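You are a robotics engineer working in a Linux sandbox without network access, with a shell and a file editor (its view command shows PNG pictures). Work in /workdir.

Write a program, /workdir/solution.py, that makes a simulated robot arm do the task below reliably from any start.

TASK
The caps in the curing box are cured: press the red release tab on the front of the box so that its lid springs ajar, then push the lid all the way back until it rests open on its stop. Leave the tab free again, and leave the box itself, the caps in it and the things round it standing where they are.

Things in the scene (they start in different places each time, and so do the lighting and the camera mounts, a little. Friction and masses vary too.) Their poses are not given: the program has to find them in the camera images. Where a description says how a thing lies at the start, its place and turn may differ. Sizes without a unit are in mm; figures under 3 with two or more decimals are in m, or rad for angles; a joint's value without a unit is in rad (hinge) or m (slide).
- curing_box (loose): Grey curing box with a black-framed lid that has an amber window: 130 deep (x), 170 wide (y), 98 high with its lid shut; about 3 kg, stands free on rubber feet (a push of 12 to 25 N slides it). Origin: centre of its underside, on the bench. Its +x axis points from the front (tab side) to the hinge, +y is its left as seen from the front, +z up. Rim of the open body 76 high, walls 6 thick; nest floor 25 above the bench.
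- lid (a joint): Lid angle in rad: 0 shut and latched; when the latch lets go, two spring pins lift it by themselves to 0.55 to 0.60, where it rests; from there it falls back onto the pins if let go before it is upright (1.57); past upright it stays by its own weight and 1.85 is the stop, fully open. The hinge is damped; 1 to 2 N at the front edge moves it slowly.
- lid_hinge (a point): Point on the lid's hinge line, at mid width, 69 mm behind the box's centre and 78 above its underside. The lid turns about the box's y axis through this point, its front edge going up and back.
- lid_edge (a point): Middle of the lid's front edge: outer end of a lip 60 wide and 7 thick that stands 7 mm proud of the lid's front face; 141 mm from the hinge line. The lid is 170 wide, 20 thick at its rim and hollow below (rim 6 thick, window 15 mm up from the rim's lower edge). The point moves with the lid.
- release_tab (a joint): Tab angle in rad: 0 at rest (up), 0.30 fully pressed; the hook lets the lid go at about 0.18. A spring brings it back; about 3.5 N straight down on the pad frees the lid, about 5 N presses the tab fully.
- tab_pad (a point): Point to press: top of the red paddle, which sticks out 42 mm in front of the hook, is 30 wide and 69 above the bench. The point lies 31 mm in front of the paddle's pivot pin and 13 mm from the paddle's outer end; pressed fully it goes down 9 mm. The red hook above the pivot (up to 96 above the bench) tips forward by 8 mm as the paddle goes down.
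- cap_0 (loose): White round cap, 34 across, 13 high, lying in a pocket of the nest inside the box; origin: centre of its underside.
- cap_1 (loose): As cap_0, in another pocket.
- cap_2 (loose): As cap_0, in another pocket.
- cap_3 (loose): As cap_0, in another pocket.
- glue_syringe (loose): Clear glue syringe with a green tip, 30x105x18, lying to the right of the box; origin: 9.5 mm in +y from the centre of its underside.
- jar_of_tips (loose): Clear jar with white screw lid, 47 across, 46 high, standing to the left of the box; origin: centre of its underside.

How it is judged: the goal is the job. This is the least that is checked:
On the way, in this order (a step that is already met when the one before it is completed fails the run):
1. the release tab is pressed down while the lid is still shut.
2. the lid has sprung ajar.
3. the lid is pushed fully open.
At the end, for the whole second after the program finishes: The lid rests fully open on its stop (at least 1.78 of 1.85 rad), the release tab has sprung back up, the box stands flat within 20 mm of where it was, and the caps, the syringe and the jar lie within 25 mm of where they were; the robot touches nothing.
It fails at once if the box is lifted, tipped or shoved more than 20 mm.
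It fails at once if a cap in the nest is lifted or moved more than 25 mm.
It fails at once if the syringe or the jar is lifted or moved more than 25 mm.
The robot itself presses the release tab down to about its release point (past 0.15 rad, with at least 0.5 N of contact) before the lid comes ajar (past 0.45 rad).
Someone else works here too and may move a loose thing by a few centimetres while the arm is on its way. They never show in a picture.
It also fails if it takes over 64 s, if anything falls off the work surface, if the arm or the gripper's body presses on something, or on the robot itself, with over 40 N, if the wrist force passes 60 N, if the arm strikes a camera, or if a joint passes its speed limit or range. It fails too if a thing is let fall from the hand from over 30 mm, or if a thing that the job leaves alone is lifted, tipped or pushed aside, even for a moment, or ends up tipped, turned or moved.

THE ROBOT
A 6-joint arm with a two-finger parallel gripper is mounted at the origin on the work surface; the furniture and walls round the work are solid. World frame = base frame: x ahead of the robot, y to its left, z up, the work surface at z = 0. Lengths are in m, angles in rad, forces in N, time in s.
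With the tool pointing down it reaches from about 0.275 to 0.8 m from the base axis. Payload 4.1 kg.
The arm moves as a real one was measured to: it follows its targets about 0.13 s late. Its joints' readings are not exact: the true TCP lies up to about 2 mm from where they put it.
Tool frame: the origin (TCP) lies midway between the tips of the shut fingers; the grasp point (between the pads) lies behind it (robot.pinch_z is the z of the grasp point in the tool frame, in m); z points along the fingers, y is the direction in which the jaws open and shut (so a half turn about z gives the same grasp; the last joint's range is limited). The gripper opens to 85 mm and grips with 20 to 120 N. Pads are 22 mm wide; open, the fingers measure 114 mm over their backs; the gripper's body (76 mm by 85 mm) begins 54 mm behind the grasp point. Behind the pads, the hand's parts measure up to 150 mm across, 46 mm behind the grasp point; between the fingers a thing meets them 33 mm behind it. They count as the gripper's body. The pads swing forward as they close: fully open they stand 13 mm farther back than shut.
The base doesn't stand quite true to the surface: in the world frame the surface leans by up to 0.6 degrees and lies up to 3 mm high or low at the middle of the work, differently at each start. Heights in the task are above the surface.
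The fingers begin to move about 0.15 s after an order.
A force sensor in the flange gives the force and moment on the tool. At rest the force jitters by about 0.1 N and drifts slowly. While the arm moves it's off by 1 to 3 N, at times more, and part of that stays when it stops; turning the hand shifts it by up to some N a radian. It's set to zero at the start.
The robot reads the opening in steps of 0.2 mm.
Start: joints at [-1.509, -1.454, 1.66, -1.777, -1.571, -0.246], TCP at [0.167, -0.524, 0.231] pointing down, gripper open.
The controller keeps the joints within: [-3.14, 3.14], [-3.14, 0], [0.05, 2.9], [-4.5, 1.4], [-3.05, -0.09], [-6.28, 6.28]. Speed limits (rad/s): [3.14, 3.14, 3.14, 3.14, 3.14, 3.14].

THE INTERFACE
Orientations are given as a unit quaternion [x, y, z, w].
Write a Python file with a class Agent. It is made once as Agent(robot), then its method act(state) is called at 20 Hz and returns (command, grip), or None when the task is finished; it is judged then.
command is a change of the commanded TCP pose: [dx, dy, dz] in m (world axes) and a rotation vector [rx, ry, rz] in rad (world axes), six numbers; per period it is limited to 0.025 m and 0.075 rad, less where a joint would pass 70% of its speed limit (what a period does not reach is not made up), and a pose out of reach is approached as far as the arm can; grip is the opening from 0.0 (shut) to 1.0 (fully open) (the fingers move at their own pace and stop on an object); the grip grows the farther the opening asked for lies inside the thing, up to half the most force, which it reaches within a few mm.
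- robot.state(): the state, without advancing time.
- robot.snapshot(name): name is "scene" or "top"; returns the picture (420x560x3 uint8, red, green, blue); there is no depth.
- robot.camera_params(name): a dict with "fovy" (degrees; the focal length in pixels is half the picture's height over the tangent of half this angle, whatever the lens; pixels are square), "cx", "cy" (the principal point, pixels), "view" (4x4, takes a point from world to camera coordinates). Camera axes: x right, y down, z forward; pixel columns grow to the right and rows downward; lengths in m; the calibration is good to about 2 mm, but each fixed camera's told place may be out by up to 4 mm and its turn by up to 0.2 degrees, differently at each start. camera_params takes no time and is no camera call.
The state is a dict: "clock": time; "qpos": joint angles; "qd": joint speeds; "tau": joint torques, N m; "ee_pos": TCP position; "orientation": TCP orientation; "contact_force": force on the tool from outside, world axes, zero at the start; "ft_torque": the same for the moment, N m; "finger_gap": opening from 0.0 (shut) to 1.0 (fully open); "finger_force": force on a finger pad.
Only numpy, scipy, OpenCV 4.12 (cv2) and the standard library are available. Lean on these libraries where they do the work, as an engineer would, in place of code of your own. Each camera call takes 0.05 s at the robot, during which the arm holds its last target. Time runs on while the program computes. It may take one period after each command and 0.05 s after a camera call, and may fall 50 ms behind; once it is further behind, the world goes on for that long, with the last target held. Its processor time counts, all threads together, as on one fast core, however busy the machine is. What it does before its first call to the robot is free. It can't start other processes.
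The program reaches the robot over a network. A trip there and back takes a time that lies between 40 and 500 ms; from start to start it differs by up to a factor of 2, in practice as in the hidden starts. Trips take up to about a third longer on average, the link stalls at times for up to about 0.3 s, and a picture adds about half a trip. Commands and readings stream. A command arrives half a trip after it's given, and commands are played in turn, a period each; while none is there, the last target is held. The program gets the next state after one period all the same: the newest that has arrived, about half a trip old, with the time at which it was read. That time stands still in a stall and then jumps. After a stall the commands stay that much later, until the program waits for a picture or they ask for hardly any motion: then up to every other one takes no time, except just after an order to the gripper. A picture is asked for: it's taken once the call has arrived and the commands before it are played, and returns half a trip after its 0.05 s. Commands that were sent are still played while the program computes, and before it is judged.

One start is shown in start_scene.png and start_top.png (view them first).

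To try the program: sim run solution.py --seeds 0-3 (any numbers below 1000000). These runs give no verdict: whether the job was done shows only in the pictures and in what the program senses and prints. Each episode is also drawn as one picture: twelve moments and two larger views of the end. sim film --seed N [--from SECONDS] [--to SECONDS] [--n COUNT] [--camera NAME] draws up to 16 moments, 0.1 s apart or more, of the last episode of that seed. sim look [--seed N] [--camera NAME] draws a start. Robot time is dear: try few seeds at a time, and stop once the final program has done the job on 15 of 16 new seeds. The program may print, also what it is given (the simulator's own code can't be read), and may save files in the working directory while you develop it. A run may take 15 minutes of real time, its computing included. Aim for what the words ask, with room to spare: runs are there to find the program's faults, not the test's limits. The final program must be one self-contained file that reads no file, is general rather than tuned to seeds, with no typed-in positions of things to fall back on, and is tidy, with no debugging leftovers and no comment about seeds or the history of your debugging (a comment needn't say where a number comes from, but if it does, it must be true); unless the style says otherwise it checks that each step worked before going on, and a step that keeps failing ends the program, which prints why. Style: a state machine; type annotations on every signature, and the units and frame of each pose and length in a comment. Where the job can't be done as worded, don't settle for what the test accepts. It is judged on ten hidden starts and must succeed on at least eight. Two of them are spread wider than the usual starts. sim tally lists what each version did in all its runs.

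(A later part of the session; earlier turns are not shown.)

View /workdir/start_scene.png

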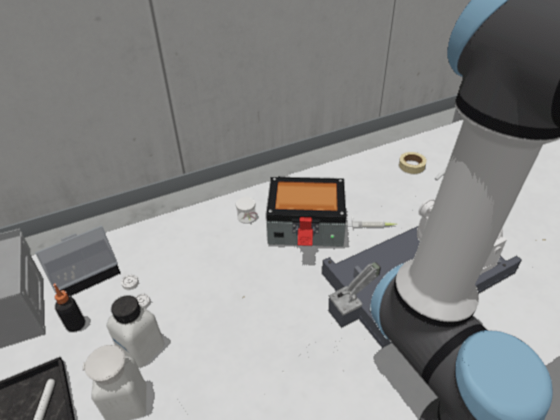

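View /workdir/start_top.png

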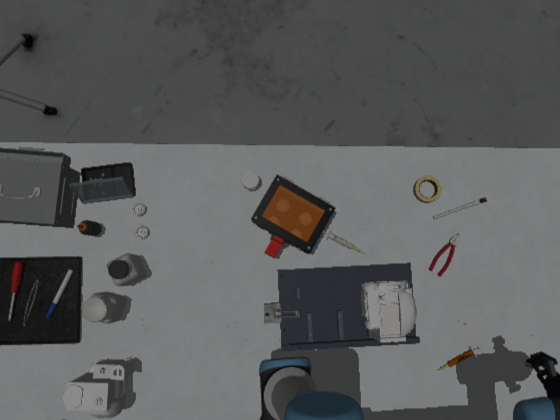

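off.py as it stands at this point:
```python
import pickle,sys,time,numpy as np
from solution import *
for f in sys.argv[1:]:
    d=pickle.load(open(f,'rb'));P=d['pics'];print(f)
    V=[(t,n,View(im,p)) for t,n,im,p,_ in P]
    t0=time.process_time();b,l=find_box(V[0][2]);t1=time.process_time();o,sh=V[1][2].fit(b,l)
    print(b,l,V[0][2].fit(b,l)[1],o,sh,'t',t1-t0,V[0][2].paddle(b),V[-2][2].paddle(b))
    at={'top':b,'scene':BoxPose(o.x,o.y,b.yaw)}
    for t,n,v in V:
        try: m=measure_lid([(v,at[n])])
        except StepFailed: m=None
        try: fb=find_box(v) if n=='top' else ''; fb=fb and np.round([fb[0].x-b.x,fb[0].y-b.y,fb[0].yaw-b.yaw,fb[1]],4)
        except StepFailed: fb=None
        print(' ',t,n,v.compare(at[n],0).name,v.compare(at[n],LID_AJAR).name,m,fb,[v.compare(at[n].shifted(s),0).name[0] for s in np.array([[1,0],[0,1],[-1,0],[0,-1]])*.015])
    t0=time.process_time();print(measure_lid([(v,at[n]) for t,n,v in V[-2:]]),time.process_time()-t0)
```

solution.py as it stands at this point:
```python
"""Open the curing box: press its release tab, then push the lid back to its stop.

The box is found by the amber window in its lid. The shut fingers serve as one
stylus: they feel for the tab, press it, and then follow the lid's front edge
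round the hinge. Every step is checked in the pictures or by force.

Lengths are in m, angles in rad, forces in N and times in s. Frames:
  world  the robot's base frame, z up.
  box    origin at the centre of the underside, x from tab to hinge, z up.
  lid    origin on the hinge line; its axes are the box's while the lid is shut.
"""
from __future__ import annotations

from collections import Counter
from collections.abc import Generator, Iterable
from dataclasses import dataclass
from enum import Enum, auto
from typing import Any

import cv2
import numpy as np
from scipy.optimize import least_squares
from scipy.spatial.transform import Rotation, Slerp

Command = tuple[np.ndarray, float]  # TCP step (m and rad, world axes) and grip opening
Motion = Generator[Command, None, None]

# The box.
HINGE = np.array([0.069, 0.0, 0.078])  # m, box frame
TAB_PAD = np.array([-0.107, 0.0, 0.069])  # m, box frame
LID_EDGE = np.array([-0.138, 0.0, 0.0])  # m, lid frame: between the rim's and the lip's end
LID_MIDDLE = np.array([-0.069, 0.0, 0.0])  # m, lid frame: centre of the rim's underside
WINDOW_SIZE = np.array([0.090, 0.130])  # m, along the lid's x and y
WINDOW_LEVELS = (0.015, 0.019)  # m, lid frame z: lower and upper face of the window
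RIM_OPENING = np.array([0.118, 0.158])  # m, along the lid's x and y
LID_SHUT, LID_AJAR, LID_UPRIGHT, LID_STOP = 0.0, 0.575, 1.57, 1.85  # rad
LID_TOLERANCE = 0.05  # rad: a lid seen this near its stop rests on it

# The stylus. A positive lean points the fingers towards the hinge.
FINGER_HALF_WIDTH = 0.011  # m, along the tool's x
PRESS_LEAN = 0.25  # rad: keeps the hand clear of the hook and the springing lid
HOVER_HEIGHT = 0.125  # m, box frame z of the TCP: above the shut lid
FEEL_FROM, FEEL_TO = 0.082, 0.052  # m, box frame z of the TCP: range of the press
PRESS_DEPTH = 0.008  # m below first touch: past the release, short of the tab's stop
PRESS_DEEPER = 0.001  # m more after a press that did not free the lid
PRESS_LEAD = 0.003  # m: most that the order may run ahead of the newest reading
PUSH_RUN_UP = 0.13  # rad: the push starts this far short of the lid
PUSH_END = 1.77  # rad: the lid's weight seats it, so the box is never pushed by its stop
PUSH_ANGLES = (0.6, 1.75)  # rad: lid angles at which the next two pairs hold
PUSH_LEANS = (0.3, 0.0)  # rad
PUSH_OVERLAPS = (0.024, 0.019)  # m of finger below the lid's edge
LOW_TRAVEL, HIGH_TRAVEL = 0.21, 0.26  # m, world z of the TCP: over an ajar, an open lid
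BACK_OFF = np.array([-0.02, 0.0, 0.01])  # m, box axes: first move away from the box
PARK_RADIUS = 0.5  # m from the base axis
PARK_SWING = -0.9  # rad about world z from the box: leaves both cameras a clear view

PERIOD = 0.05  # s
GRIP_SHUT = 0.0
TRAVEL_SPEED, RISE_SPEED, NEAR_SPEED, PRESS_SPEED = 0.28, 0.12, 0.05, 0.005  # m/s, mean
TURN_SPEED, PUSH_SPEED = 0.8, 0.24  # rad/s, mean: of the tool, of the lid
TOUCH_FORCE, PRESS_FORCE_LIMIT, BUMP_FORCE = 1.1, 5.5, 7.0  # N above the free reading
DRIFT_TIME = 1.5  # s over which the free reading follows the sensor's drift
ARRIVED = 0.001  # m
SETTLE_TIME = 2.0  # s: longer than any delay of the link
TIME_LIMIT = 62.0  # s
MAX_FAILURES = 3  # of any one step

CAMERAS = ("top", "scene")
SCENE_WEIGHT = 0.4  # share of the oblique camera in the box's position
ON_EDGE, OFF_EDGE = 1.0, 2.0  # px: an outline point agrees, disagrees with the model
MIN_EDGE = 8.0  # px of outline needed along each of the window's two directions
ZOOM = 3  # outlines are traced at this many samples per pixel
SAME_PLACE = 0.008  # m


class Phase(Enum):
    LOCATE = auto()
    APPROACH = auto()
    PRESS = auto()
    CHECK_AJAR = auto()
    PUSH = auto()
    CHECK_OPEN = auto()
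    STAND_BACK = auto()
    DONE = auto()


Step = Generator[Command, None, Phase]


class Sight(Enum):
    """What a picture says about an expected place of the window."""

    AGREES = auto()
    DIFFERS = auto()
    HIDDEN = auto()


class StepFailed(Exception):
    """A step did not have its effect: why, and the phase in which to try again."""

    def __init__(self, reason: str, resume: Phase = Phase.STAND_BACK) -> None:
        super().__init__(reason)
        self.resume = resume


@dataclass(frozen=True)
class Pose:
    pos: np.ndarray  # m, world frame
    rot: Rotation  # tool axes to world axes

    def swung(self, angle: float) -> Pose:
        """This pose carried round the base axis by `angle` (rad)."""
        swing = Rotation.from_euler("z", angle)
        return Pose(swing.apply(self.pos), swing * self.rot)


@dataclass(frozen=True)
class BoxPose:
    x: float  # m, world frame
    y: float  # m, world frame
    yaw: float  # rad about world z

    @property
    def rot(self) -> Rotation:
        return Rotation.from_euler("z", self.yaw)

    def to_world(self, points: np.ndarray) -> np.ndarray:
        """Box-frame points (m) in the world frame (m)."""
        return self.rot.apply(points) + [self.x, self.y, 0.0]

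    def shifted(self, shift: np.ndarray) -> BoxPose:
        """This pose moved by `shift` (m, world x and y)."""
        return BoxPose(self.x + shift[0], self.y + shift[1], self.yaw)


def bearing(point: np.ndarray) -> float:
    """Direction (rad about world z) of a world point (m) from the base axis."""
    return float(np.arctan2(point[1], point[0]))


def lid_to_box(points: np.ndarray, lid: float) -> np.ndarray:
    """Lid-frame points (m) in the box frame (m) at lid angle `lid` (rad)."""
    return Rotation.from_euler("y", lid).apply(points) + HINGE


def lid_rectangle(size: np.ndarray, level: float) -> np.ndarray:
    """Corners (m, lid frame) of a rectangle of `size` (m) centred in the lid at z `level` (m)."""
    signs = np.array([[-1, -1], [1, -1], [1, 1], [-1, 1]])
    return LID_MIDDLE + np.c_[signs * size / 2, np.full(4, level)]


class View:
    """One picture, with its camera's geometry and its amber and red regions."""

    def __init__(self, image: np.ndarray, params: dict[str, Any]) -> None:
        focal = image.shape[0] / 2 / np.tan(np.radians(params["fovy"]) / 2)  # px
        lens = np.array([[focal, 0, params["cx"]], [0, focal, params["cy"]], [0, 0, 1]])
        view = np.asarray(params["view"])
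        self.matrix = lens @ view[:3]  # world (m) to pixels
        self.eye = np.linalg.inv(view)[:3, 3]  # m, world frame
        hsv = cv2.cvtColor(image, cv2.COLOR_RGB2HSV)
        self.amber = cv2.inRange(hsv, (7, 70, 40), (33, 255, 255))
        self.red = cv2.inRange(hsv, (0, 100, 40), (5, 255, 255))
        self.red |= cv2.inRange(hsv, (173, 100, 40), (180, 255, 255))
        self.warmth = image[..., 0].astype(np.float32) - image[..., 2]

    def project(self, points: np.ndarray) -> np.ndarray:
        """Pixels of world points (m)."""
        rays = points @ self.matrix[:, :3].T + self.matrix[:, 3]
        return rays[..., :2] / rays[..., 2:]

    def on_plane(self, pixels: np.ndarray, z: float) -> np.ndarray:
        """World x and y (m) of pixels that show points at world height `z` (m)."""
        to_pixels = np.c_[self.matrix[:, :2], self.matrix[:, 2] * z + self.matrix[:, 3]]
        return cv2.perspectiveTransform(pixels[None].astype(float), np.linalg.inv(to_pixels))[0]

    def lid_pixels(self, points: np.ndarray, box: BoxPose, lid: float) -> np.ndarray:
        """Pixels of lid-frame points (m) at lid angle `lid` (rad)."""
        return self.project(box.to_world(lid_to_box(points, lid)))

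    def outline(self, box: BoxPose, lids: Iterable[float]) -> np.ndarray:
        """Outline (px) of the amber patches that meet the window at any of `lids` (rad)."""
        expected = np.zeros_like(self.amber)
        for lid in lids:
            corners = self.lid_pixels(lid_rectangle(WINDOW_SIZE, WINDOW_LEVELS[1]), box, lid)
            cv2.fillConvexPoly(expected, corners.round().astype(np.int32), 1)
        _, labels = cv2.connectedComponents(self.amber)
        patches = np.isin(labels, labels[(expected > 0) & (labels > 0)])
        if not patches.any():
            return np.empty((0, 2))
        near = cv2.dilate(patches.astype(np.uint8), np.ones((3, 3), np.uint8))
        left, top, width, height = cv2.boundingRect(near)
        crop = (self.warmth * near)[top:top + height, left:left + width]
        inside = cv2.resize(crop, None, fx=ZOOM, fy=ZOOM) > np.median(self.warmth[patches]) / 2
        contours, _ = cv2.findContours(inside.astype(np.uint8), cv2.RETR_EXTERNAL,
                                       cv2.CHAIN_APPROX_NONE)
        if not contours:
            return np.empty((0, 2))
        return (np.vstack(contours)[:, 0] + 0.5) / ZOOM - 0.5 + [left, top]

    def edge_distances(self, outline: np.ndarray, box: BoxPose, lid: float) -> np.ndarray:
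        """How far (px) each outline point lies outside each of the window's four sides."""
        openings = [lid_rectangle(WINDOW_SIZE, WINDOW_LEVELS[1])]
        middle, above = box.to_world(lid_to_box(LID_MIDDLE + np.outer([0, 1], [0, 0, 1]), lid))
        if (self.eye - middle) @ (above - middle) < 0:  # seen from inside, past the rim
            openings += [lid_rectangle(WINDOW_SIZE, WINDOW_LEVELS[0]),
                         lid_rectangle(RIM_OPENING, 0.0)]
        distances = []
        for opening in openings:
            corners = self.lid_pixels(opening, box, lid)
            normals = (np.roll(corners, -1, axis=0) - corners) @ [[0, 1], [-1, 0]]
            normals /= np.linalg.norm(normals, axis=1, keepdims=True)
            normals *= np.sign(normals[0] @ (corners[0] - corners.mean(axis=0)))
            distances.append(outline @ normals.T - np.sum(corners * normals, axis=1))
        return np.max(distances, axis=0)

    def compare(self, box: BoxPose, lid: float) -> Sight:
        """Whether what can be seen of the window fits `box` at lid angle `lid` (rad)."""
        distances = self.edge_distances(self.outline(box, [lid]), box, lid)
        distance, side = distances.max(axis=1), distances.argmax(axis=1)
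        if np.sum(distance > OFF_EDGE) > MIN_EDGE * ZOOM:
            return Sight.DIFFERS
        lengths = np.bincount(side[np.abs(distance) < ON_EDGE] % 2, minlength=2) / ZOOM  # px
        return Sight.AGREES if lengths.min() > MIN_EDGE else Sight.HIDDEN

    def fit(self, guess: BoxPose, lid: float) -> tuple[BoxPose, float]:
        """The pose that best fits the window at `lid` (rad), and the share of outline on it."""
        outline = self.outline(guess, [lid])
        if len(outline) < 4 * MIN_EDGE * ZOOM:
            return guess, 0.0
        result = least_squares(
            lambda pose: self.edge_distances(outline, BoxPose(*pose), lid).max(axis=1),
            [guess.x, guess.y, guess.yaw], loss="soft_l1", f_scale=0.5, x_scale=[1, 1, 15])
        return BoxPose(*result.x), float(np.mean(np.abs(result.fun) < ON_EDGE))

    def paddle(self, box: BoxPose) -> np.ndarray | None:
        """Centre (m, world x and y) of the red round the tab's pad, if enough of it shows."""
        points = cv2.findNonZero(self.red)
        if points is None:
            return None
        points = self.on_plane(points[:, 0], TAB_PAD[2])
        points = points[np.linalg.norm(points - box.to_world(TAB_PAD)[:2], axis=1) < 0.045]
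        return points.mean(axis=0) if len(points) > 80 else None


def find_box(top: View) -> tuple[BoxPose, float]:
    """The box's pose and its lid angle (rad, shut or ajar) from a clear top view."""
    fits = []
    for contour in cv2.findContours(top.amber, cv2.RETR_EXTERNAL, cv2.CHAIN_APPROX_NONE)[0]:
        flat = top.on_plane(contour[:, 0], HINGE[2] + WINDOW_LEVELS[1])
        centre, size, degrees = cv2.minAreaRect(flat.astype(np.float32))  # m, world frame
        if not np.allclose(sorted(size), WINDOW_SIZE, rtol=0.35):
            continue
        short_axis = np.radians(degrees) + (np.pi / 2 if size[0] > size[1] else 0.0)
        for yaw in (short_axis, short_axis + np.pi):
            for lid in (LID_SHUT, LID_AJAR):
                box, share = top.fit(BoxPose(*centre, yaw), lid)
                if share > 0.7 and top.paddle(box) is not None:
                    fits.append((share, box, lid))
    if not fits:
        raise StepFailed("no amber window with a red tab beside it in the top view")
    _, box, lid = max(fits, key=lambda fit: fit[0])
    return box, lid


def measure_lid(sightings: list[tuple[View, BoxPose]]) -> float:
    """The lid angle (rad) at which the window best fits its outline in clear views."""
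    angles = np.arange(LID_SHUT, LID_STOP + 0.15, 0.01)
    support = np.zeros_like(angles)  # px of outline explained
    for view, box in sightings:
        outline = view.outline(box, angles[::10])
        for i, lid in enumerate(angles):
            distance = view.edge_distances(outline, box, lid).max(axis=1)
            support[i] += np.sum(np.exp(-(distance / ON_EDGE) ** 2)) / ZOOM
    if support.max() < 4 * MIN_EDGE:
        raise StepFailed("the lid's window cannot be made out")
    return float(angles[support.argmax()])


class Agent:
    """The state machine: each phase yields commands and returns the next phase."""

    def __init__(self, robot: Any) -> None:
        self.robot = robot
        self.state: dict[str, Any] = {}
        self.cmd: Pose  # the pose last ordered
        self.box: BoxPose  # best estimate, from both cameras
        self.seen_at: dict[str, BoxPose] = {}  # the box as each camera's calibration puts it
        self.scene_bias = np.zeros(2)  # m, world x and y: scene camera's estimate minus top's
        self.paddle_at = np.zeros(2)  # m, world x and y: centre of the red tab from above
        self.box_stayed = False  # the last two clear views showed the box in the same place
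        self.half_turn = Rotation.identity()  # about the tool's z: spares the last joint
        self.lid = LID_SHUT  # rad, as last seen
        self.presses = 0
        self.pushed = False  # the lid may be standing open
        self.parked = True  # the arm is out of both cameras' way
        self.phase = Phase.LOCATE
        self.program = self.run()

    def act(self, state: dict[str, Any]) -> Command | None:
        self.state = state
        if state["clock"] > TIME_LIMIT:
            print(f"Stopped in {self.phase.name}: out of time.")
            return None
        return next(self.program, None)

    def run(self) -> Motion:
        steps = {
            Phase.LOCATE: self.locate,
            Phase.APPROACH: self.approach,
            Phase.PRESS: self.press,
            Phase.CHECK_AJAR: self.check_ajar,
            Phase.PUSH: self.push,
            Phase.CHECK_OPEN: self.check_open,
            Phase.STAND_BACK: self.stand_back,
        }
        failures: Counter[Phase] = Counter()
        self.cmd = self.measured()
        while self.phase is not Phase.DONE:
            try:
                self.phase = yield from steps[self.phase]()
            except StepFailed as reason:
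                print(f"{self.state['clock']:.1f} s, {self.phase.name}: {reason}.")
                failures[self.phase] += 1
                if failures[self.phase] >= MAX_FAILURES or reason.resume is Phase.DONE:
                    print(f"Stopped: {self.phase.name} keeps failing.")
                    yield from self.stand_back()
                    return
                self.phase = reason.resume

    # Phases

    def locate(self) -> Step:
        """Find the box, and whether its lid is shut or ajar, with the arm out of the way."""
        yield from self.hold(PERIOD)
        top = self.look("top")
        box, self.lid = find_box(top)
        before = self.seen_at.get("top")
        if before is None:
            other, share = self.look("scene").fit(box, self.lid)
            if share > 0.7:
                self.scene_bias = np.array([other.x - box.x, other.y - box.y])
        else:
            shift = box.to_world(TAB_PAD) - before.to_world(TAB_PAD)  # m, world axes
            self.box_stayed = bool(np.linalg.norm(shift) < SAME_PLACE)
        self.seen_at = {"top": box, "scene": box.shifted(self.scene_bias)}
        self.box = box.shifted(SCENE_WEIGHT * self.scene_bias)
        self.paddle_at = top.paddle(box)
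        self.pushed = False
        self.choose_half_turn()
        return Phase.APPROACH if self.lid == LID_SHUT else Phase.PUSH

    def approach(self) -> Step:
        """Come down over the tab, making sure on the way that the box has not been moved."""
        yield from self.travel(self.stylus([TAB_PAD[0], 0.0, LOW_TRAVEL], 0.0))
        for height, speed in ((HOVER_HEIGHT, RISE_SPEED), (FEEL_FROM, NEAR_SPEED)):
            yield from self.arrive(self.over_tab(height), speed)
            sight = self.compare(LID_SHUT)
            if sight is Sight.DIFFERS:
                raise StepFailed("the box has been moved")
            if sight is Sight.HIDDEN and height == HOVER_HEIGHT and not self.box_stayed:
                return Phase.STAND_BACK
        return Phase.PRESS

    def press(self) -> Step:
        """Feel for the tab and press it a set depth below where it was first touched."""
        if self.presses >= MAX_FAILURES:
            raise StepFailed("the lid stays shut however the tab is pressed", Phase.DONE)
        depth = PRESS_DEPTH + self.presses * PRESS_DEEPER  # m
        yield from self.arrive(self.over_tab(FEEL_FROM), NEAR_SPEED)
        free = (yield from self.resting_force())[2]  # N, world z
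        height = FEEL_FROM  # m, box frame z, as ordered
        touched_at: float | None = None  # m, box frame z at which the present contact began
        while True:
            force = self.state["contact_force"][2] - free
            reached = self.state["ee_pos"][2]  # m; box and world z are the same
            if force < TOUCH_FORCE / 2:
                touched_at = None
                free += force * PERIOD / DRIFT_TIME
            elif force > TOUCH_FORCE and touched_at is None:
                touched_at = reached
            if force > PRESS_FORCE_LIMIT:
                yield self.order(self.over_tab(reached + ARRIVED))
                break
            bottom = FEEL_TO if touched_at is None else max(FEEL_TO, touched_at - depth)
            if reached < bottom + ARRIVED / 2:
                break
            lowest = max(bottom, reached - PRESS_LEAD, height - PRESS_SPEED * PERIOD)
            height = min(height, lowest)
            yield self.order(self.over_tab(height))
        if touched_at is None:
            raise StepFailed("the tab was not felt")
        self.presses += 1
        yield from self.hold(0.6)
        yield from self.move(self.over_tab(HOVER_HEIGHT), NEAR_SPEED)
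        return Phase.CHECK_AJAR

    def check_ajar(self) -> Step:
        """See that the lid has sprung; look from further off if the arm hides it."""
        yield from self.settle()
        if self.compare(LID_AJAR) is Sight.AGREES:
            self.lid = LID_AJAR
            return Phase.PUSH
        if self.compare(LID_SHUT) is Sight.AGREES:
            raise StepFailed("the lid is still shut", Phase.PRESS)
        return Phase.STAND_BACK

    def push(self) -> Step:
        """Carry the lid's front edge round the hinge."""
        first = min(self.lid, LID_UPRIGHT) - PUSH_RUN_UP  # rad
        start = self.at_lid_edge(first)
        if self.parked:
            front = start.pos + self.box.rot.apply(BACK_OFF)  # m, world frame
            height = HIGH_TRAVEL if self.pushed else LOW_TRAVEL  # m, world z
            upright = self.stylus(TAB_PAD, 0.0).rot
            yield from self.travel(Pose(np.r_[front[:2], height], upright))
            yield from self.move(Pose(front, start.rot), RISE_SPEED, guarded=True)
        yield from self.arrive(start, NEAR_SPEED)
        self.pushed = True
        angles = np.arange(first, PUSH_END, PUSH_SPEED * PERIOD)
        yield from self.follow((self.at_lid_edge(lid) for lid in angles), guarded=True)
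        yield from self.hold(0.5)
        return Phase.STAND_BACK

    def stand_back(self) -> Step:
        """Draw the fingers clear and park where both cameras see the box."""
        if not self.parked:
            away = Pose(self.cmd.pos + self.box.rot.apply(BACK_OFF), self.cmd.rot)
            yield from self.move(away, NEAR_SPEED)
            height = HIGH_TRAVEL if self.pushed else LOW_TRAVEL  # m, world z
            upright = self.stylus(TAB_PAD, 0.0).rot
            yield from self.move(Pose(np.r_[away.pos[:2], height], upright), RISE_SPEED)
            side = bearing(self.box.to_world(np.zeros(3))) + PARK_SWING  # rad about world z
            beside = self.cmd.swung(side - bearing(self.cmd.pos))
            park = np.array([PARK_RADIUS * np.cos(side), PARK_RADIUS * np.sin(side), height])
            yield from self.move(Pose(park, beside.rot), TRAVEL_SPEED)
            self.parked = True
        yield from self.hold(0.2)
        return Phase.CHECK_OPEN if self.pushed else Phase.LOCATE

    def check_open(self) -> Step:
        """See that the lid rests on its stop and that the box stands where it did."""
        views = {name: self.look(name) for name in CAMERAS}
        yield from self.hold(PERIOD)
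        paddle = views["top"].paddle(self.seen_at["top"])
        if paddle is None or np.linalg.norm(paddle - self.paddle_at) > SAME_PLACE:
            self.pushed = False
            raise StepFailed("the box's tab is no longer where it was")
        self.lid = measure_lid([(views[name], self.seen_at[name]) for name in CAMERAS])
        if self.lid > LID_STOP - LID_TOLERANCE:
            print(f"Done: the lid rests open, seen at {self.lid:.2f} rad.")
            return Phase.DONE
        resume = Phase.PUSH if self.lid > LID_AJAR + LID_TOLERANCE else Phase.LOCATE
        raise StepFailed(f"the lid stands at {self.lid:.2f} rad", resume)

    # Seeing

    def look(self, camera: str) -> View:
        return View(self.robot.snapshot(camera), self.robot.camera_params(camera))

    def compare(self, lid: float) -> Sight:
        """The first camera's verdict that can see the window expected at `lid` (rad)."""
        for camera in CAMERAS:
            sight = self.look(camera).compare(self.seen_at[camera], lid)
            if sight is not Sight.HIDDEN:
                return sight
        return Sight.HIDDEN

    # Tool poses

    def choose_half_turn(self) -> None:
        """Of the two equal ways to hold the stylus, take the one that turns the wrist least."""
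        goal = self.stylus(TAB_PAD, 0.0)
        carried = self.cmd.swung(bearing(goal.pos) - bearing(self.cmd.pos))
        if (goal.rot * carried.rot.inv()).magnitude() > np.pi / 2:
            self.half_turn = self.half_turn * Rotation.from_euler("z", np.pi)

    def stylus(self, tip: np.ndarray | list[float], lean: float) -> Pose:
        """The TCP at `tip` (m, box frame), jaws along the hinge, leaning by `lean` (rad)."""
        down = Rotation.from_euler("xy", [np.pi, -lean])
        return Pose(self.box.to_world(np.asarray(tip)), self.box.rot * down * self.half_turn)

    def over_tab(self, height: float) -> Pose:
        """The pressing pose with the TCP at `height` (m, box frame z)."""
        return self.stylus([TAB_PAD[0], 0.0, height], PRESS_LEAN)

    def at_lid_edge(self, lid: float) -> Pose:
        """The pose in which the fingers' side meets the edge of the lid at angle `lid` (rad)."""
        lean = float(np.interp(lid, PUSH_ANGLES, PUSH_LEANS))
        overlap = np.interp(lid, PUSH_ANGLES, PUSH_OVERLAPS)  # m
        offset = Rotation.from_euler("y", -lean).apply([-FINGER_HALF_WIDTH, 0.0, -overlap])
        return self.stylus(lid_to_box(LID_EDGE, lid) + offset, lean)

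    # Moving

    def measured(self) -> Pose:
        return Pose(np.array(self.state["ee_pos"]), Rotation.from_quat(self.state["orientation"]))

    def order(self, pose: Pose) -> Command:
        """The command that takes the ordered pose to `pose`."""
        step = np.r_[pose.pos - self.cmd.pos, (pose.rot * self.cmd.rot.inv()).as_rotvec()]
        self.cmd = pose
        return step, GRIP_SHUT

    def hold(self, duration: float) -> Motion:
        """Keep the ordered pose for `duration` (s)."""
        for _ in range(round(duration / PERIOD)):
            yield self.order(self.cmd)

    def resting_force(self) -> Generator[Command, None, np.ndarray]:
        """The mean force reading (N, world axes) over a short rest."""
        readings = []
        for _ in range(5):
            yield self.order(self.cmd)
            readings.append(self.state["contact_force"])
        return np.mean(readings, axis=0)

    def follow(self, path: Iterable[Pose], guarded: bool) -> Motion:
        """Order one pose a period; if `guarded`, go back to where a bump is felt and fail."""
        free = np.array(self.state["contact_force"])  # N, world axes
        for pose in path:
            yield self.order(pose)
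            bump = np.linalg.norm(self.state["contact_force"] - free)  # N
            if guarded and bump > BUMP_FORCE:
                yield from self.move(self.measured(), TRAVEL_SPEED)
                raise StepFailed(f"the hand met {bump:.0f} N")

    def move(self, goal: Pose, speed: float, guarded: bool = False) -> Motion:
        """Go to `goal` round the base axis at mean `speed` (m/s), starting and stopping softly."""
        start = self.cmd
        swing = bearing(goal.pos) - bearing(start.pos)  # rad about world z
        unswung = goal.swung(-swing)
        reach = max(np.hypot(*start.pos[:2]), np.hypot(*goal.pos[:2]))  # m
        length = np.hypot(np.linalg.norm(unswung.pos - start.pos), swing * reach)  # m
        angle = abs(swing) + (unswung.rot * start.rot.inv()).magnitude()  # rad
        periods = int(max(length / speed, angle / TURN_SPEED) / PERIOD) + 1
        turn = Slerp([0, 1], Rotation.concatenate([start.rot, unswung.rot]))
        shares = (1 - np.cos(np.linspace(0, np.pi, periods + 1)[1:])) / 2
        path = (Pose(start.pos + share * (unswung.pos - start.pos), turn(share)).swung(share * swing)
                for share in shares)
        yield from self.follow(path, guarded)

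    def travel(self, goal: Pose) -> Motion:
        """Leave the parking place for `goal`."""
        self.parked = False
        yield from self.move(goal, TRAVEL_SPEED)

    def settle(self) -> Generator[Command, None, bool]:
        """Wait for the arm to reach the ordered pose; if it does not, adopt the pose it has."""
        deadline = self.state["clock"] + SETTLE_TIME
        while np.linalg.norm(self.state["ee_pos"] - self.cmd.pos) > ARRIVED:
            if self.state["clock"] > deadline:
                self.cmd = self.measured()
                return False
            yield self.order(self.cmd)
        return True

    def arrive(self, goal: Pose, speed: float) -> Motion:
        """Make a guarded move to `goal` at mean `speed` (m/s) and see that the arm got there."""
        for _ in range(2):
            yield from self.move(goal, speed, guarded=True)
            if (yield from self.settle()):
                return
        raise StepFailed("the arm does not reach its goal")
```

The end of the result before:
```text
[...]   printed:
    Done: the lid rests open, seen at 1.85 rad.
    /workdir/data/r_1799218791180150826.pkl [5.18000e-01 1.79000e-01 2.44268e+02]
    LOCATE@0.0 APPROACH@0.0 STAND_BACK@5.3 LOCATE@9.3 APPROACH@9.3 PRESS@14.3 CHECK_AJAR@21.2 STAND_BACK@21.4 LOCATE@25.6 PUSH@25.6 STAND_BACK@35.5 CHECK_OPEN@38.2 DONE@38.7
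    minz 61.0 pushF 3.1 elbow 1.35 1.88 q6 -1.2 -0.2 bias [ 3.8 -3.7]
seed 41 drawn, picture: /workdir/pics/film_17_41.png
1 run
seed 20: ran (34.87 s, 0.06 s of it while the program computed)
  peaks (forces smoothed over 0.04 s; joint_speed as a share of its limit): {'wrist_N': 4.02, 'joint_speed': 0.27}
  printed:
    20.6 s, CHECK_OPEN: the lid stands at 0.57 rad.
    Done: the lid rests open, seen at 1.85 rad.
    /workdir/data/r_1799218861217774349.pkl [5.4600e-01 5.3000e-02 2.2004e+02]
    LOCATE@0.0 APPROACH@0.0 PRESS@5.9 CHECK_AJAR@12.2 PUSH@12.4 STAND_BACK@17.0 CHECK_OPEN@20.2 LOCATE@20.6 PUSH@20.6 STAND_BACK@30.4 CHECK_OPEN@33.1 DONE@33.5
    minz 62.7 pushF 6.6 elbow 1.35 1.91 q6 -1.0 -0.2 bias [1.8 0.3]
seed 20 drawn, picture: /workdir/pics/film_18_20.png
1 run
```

```bash
cd /workdir; python3 - <<'E'
s=open('solution.py').read()
s=s.replace("# rad: the lid's weight seats it, so the box is never pushed by its stop","# rad: its weight seats the lid; pushing on the stop could tip the box")
s=s.replace('''        path = (Pose(start.pos + share * (unswung.pos - start.pos), turn(share)).swung(share * swing)
                for share in shares)
''','''        shift = unswung.pos - start.pos  # m, world axes
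        path = (Pose(start.pos + s * shift, turn(s)).swung(s * swing) for s in shares)
''')
s=s.replace('''        middle, above = box.to_world(lid_to_box(LID_MIDDLE + np.outer([0, 1], [0, 0, 1]), lid))
        if (self.eye - middle) @ (above - middle) < 0:  # seen from inside, past the rim
''','''        outward = (box.rot * Rotation.from_euler("y", lid)).apply([0, 0, 1])  # world axes
        if (self.eye - box.to_world(HINGE)) @ outward < 0:  # seen from inside, past the rim
''')
s=s.replace('''        points = points[np.linalg.norm(points - box.to_world(TAB_PAD)[:2], axis=1) < 0.045]
        return points.mean(axis=0) if len(points) > 80 else None''','''        points = points[np.linalg.norm(points - box.to_world(TAB_PAD)[:2], axis=1) < TAB_RADIUS]
        return points.mean(axis=0) if len(points) > MIN_TAB_AREA else None''')
s=s.replace('share > 0.7','share > GOOD_FIT')
s=s.replace('''SAME_PLACE = 0.008  # m
''','''GOOD_FIT = 0.7  # share of a clear outline that must agree with the model
TAB_RADIUS = 0.045  # m round the pad within which the tab lies, seen from above
MIN_TAB_AREA = 80  # px of red
SAME_PLACE = 0.008  # m: a smaller shift between two pictures is no move
''')
s=s.replace("ARRIVED = 0.001  # m\n","ARRIVED = 0.001  # m between the ordered and the measured TCP\n").replace("# s: longer than any delay of the link","# s: allows for the link's delay and stalls")
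s=s.replace("self.cmd: Pose  # the pose last ordered","self.cmd: Pose  # the TCP pose last ordered (m, world frame)").replace("self.box: BoxPose  # best estimate, from both cameras","self.box: BoxPose  # best estimate, from both cameras (m and rad, world frame)")
s=s.replace('''class Pose:
''','''class Pose:
    """A TCP pose; every Pose in this file is in the world frame."""

''').replace('''class BoxPose:
''','''class BoxPose:
    """Where the box stands; every BoxPose in this file is in the world frame."""

''')
s=s.replace("            lowest = max(bottom, reached - PRESS_LEAD, height - PRESS_SPEED * PERIOD)\n            height = min(height, lowest)\n","            height = min(height, max(bottom, reached - PRESS_LEAD, height - PRESS_SPEED * PERIOD))\n")
s=s.replace("            if reached < bottom + ARRIVED / 2:","            if reached < bottom + ARRIVED / 2:  # both m, box frame z")
open('solution.py','w').write(s)
E
awk 'length>100' solution.py; python3 off.py data/r_1799218004167016704.pkl | tail -3; sed -n '/^class Agent/,/# Seeing/p' solution.py; sim run solution.py --seeds 1000-1007
```

```text
  end top HIDDEN HIDDEN 1.85 None ['H', 'H', 'H', 'H']
  end scene HIDDEN HIDDEN 1.84  ['H', 'H', 'D', 'H']
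1.85 0.12724666200000012
class Agent:
    """The state machine: each phase yields commands and returns the next phase."""

    def __init__(self, robot: Any) -> None:
        self.robot = robot
        self.state: dict[str, Any] = {}
        self.cmd: Pose  # the TCP pose last ordered (m, world frame)
        self.box: BoxPose  # best estimate, from both cameras (m and rad, world frame)
        self.seen_at: dict[str, BoxPose] = {}  # the box as each camera's calibration puts it
        self.scene_bias = np.zeros(2)  # m, world x and y: scene camera's estimate minus top's
        self.paddle_at = np.zeros(2)  # m, world x and y: centre of the red tab from above
        self.box_stayed = False  # the last two clear views showed the box in the same place
        self.half_turn = Rotation.identity()  # about the tool's z: spares the last joint
        self.lid = LID_SHUT  # rad, as last seen
        self.presses = 0
        self.pushed = False  # the lid may be standing open
        self.parked = True  # the arm is out of both cameras' way
        self.phase = Phase.LOCATE
        self.program = self.run()

    def act(self, state: dict[str, Any]) -> Command | None:
        self.state = state
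        if state["clock"] > TIME_LIMIT:
            print(f"Stopped in {self.phase.name}: out of time.")
            return None
        return next(self.program, None)

    def run(self) -> Motion:
        steps = {
            Phase.LOCATE: self.locate,
            Phase.APPROACH: self.approach,
            Phase.PRESS: self.press,
            Phase.CHECK_AJAR: self.check_ajar,
            Phase.PUSH: self.push,
            Phase.CHECK_OPEN: self.check_open,
            Phase.STAND_BACK: self.stand_back,
        }
        failures: Counter[Phase] = Counter()
        self.cmd = self.measured()
        while self.phase is not Phase.DONE:
            try:
                self.phase = yield from steps[self.phase]()
            except StepFailed as reason:
                print(f"{self.state['clock']:.1f} s, {self.phase.name}: {reason}.")
                failures[self.phase] += 1
                if failures[self.phase] >= MAX_FAILURES or reason.resume is Phase.DONE:
                    print(f"Stopped: {self.phase.name} keeps failing.")
                    yield from self.stand_back()
                    return
                self.phase = reason.resume

    # Phases

    def locate(self) -> Step:
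        """Find the box, and whether its lid is shut or ajar, with the arm out of the way."""
        yield from self.hold(PERIOD)
        top = self.look("top")
        box, self.lid = find_box(top)
        before = self.seen_at.get("top")
        if before is None:
            other, share = self.look("scene").fit(box, self.lid)
            if share > GOOD_FIT:
                self.scene_bias = np.array([other.x - box.x, other.y - box.y])
        else:
            shift = box.to_world(TAB_PAD) - before.to_world(TAB_PAD)  # m, world axes
            self.box_stayed = bool(np.linalg.norm(shift) < SAME_PLACE)
        self.seen_at = {"top": box, "scene": box.shifted(self.scene_bias)}
        self.box = box.shifted(SCENE_WEIGHT * self.scene_bias)
        self.paddle_at = top.paddle(box)
        self.pushed = False
        self.choose_half_turn()
        return Phase.APPROACH if self.lid == LID_SHUT else Phase.PUSH

    def approach(self) -> Step:
        """Come down over the tab, making sure on the way that the box has not been moved."""
        yield from self.travel(self.stylus([TAB_PAD[0], 0.0, LOW_TRAVEL], 0.0))
        for height, speed in ((HOVER_HEIGHT, RISE_SPEED), (FEEL_FROM, NEAR_SPEED)):
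            yield from self.arrive(self.over_tab(height), speed)
            sight = self.compare(LID_SHUT)
            if sight is Sight.DIFFERS:
                raise StepFailed("the box has been moved")
            if sight is Sight.HIDDEN and height == HOVER_HEIGHT and not self.box_stayed:
                return Phase.STAND_BACK
        return Phase.PRESS

    def press(self) -> Step:
        """Feel for the tab and press it a set depth below where it was first touched."""
        if self.presses >= MAX_FAILURES:
            raise StepFailed("the lid stays shut however the tab is pressed", Phase.DONE)
        depth = PRESS_DEPTH + self.presses * PRESS_DEEPER  # m
        yield from self.arrive(self.over_tab(FEEL_FROM), NEAR_SPEED)
        free = (yield from self.resting_force())[2]  # N, world z
        height = FEEL_FROM  # m, box frame z, as ordered
        touched_at: float | None = None  # m, box frame z at which the present contact began
        while True:
            force = self.state["contact_force"][2] - free
            reached = self.state["ee_pos"][2]  # m; box and world z are the same
            if force < TOUCH_FORCE / 2:
                touched_at = None
                free += force * PERIOD / DRIFT_TIME
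            elif force > TOUCH_FORCE and touched_at is None:
                touched_at = reached
            if force > PRESS_FORCE_LIMIT:
                yield self.order(self.over_tab(reached + ARRIVED))
                break
            bottom = FEEL_TO if touched_at is None else max(FEEL_TO, touched_at - depth)
            if reached < bottom + ARRIVED / 2:  # both m, box frame z
                break
            height = min(height, max(bottom, reached - PRESS_LEAD, height - PRESS_SPEED * PERIOD))
            yield self.order(self.over_tab(height))
        if touched_at is None:
            raise StepFailed("the tab was not felt")
        self.presses += 1
        yield from self.hold(0.6)
        yield from self.move(self.over_tab(HOVER_HEIGHT), NEAR_SPEED)
        return Phase.CHECK_AJAR

    def check_ajar(self) -> Step:
        """See that the lid has sprung; look from further off if the arm hides it."""
        yield from self.settle()
        if self.compare(LID_AJAR) is Sight.AGREES:
            self.lid = LID_AJAR
            return Phase.PUSH
        if self.compare(LID_SHUT) is Sight.AGREES:
            raise StepFailed("the lid is still shut", Phase.PRESS)
        return Phase.STAND_BACK

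    def push(self) -> Step:
        """Carry the lid's front edge round the hinge."""
        first = min(self.lid, LID_UPRIGHT) - PUSH_RUN_UP  # rad
        start = self.at_lid_edge(first)
        if self.parked:
            front = start.pos + self.box.rot.apply(BACK_OFF)  # m, world frame
            height = HIGH_TRAVEL if self.pushed else LOW_TRAVEL  # m, world z
            upright = self.stylus(TAB_PAD, 0.0).rot
            yield from self.travel(Pose(np.r_[front[:2], height], upright))
            yield from self.move(Pose(front, start.rot), RISE_SPEED, guarded=True)
        yield from self.arrive(start, NEAR_SPEED)
        self.pushed = True
        angles = np.arange(first, PUSH_END, PUSH_SPEED * PERIOD)
        yield from self.follow((self.at_lid_edge(lid) for lid in angles), guarded=True)
        yield from self.hold(0.5)
        return Phase.STAND_BACK

    def stand_back(self) -> Step:
        """Draw the fingers clear and park where both cameras see the box."""
        if not self.parked:
            away = Pose(self.cmd.pos + self.box.rot.apply(BACK_OFF), self.cmd.rot)
            yield from self.move(away, NEAR_SPEED)
            height = HIGH_TRAVEL if self.pushed else LOW_TRAVEL  # m, world z
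            upright = self.stylus(TAB_PAD, 0.0).rot
            yield from self.move(Pose(np.r_[away.pos[:2], height], upright), RISE_SPEED)
            side = bearing(self.box.to_world(np.zeros(3))) + PARK_SWING  # rad about world z
            beside = self.cmd.swung(side - bearing(self.cmd.pos))
            park = np.array([PARK_RADIUS * np.cos(side), PARK_RADIUS * np.sin(side), height])
            yield from self.move(Pose(park, beside.rot), TRAVEL_SPEED)
            self.parked = True
        yield from self.hold(0.2)
        return Phase.CHECK_OPEN if self.pushed else Phase.LOCATE

    def check_open(self) -> Step:
        """See that the lid rests on its stop and that the box stands where it did."""
        views = {name: self.look(name) for name in CAMERAS}
        yield from self.hold(PERIOD)
        paddle = views["top"].paddle(self.seen_at["top"])
        if paddle is None or np.linalg.norm(paddle - self.paddle_at) > SAME_PLACE:
            self.pushed = False
            raise StepFailed("the box's tab is no longer where it was")
        self.lid = measure_lid([(views[name], self.seen_at[name]) for name in CAMERAS])
        if self.lid > LID_STOP - LID_TOLERANCE:
            print(f"Done: the lid rests open, seen at {self.lid:.2f} rad.")
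            return Phase.DONE
        resume = Phase.PUSH if self.lid > LID_AJAR + LID_TOLERANCE else Phase.LOCATE
        raise StepFailed(f"the lid stands at {self.lid:.2f} rad", resume)

    # Seeing
seed 1000: ran (25.84 s)
  peaks (forces smoothed over 0.04 s; joint_speed as a share of its limit): {'wrist_N': 3.2, 'joint_speed': 0.27}
  printed:
    Done: the lid rests open, seen at 1.86 rad.
seed 1001: ran (25.39 s)
  peaks (forces smoothed over 0.04 s; joint_speed as a share of its limit): {'wrist_N': 2.72, 'joint_speed': 0.37}
  printed:
    Done: the lid rests open, seen at 1.86 rad.
seed 1002: ran (25.28 s)
  peaks (forces smoothed over 0.04 s; joint_speed as a share of its limit): {'wrist_N': 3.02, 'joint_speed': 0.36}
  printed:
    Done: the lid rests open, seen at 1.86 rad.
seed 1003: ran (24.67 s)
  peaks (forces smoothed over 0.04 s; joint_speed as a share of its limit): {'wrist_N': 3.28, 'joint_speed': 0.26}
  printed:
    Done: the lid rests open, seen at 1.86 rad.
seed 1004: ran (25.39 s)
  peaks (forces smoothed over 0.04 s; joint_speed as a share of its limit): {'wrist_N': 2.97, 'joint_speed': 0.36}
  printed:
    Done: the lid rests open, seen at 1.85 rad.
seed 1005: ran (25.28 s)
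  peaks (forces smoothed over 0.04 s; joint_speed as a share of its limit): {'wrist_N': 2.61, 'joint_speed': 0.29}
  printed:
    Done: the lid rests open, seen at 1.85 rad.
seed 1006: ran (24.57 s)
  peaks (forces smoothed over 0.04 s; joint_speed as a share of its limit): {'wrist_N': 2.81, 'joint_speed': 0.36}
  printed:
    Done: the lid rests open, seen at 1.86 rad.
seed 1007: ran (25.72 s)
  peaks (forces smoothed over 0.04 s; joint_speed as a share of its limit): {'wrist_N': 3.67, 'joint_speed': 0.27}
  printed:
    Done: the lid rests open, seen at 1.85 rad.
seed 1000 drawn, picture: /workdir/pics/film_26_1000.png
seed 1001 drawn, picture: /workdir/pics/film_26_1001.png
seed 1002 drawn, picture: /workdir/pics/film_26_1002.png
seed 1003 drawn, picture: /workdir/pics/film_26_1003.png
seed 1004 drawn, picture: /workdir/pics/film_26_1004.png
seed 1005 drawn, picture: /workdir/pics/film_26_1005.png
seed 1006 drawn, picture: /workdir/pics/film_26_1006.png
seed 1007 drawn, picture: /workdir/pics/film_26_1007.png
8 run
```

```bash
cd /workdir; sim run solution.py --seeds 1008-1015 | grep -v drawn; python3 -c "
import cv2,numpy as np,glob
T=[]
for s in range(1000,1016):
    m=cv2.imread(glob.glob(f'pics/film_*_{s}.png')[0])
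    a=cv2.resize(m[:225,:300],(600,450),interpolation=cv2.INTER_CUBIC)[110:370,140:440];b=m[675:,600:][110:370,140:440]
    t=np.hstack([a,b]);cv2.putText(t,str(s),(5,20),0,.7,(0,255,0),2);T.append(t)
T+=[T[0]*0]*2
cv2.imwrite('z.png',np.vstack([np.hstack(T[i:i+3]) for i in range(0,18,3)]))"; sim tally
```

View /workdir/z.png

```text
seed 1008: ran (24.87 s)
  peaks (forces smoothed over 0.04 s; joint_speed as a share of its limit): {'wrist_N': 3.22, 'joint_speed': 0.36}
  printed:
    Done: the lid rests open, seen at 1.85 rad.
seed 1009: ran (24.53 s)
  peaks (forces smoothed over 0.04 s; joint_speed as a share of its limit): {'wrist_N': 3.22, 'joint_speed': 0.27}
  printed:
    Done: the lid rests open, seen at 1.85 rad.
seed 1010: ran (24.62 s)
  peaks (forces smoothed over 0.04 s; joint_speed as a share of its limit): {'wrist_N': 2.69, 'joint_speed': 0.37}
  printed:
    Done: the lid rests open, seen at 1.85 rad.
seed 1011: ran (25.17 s)
  peaks (forces smoothed over 0.04 s; joint_speed as a share of its limit): {'wrist_N': 4.26, 'joint_speed': 0.35}
  printed:
    Done: the lid rests open, seen at 1.85 rad.
seed 1012: ran (24.63 s)
  peaks (forces smoothed over 0.04 s; joint_speed as a share of its limit): {'wrist_N': 3.65, 'joint_speed': 0.27}
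  printed:
    Done: the lid rests open, seen at 1.85 rad.
seed 1013: ran (25.58 s)
  peaks (forces smoothed over 0.04 s; joint_speed as a share of its limit): {'wrist_N': 2.58, 'joint_speed': 0.28}
  printed:
    Done: the lid rests open, seen at 1.85 rad.
seed 1014: ran (25.79 s)
  peaks (forces smoothed over 0.04 s; joint_speed as a share of its limit): {'wrist_N': 2.74, 'joint_speed': 0.36}
  printed:
    Done: the lid rests open, seen at 1.85 rad.
seed 1015: ran (25.38 s)
  peaks (forces smoothed over 0.04 s; joint_speed as a share of its limit): {'wrist_N': 2.34, 'joint_speed': 0.37}
  printed:
    Done: the lid rests open, seen at 1.85 rad.
8 run
version 1, probe.py: 4 runs, on seeds 0-3; peak wrist force 0 N, highest fall 0 mm, largest shift of a thing to be left alone 0 mm
version 2, dev.py: 3 runs, on seeds 0,2-3; peak wrist force 4 N, highest fall 0 mm, largest shift of a thing to be left alone 0 mm
version 3, dev.py: 2 runs, on seeds 4-5; peak wrist force 16 N, highest fall 0 mm, largest shift of a thing to be left alone 0 mm
version 4, dev.py: 6 runs, on seeds 6-11; peak wrist force 5 N, highest fall 0 mm, largest shift of a thing to be left alone 0 mm
version 5, dev.py: 1 runs, on seeds 23; peak wrist force 4 N, highest fall 0 mm, largest shift of a thing to be left alone 0 mm
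version 6, dev.py: 1 runs, on seeds 41; peak wrist force 4 N, highest fall 0 mm, largest shift of a thing to be left alone 0 mm
version 7, dev.py: 1 runs, on seeds 20; peak wrist force 4 N, highest fall 0 mm, largest shift of a thing to be left alone 0 mm
version 8, solution.py as it stands: 16 runs, on seeds 1000-1015; peak wrist force 4 N, highest fall 0 mm, largest shift of a thing to be left alone 0 mm
```

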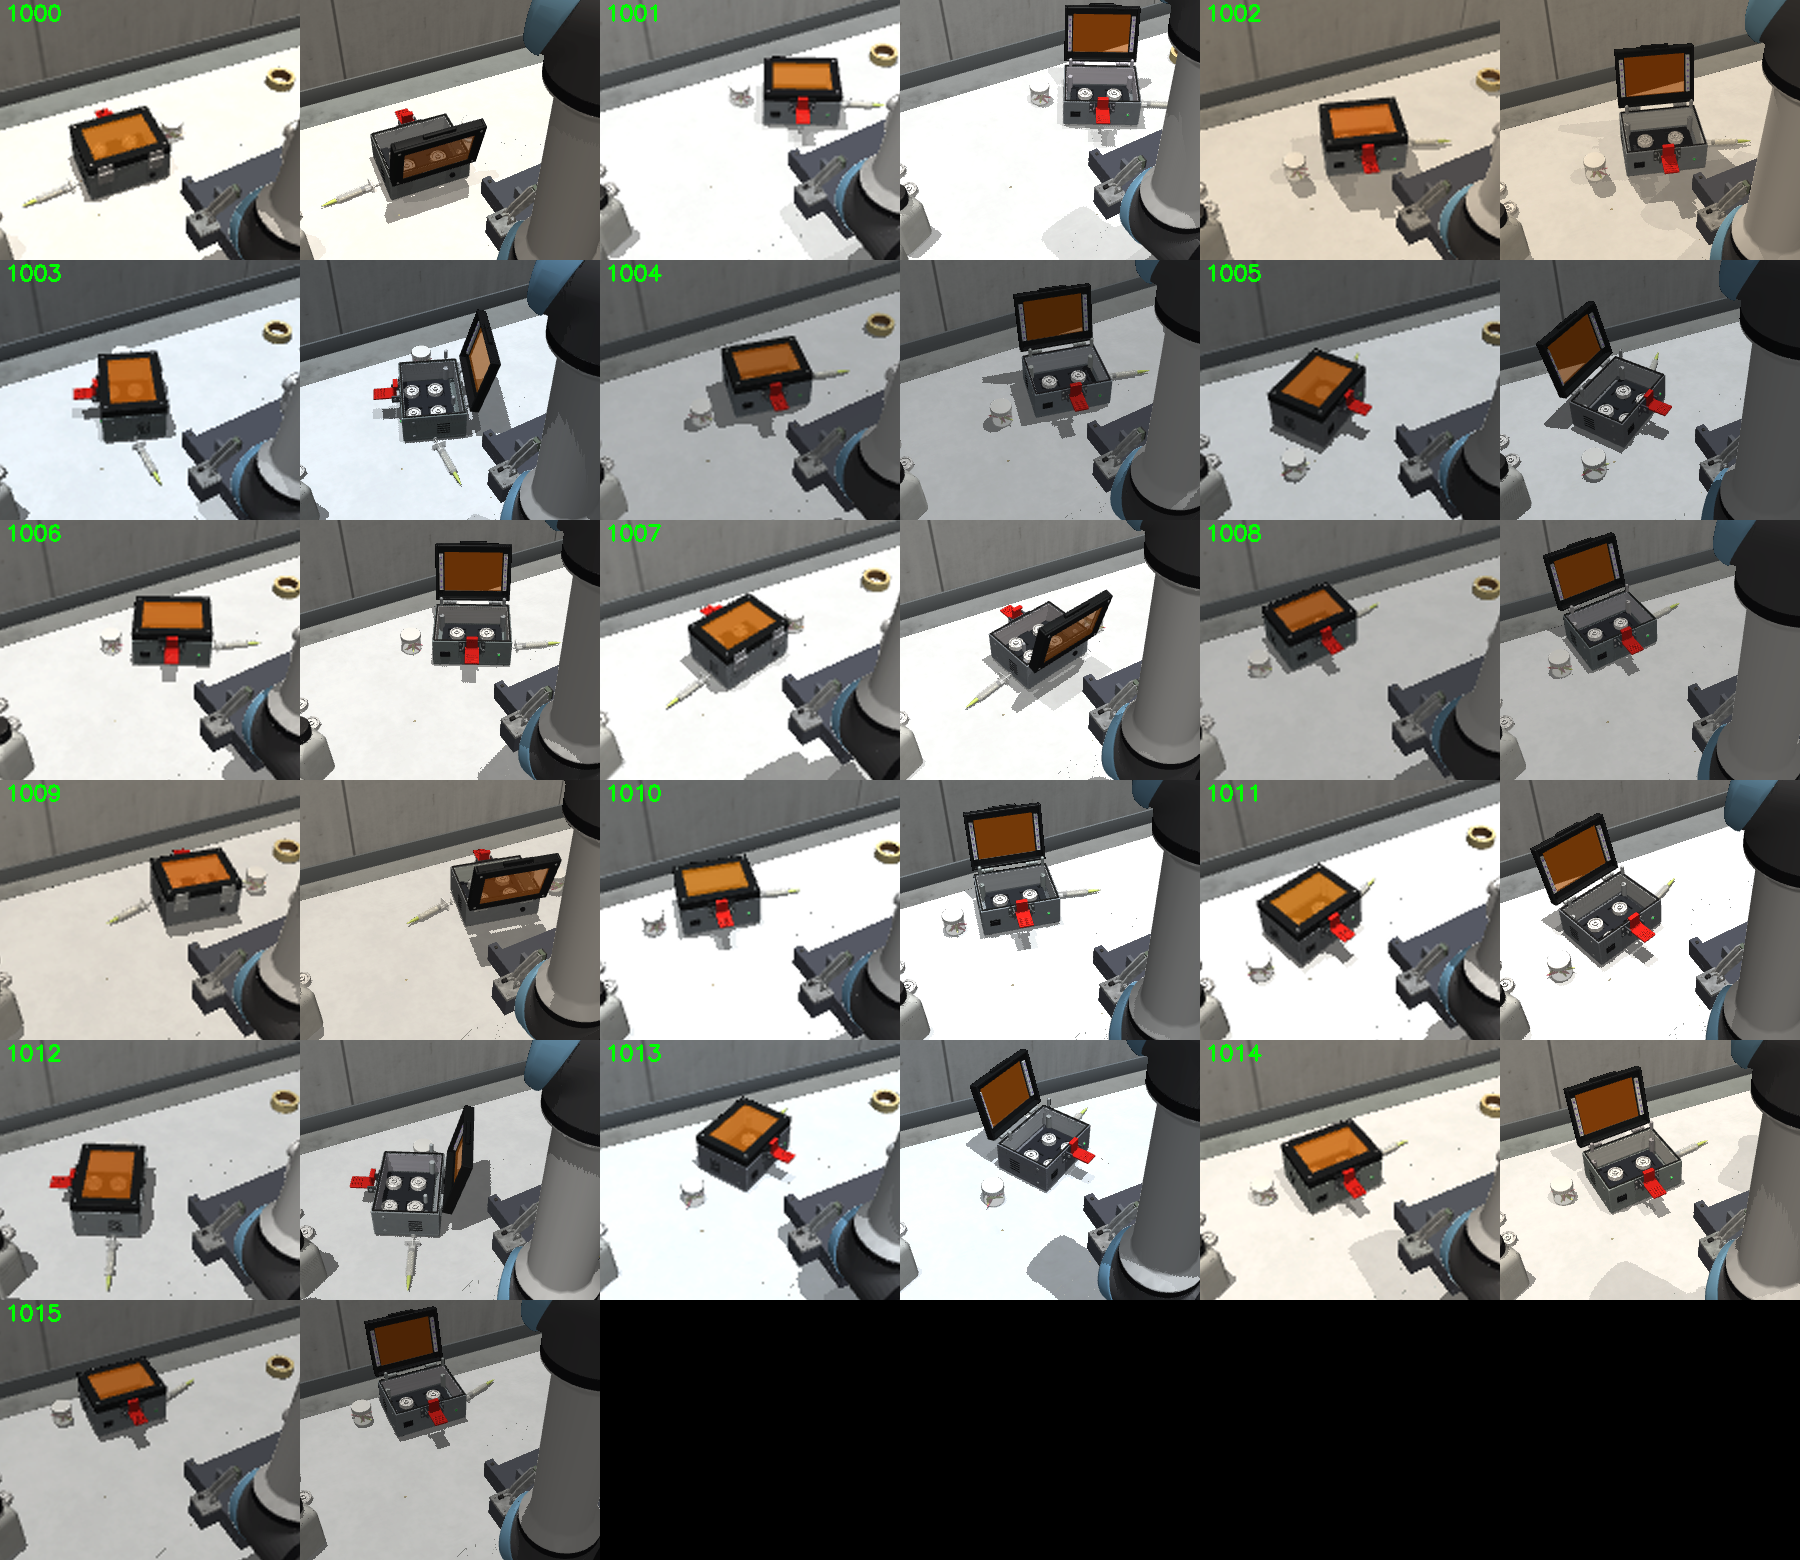

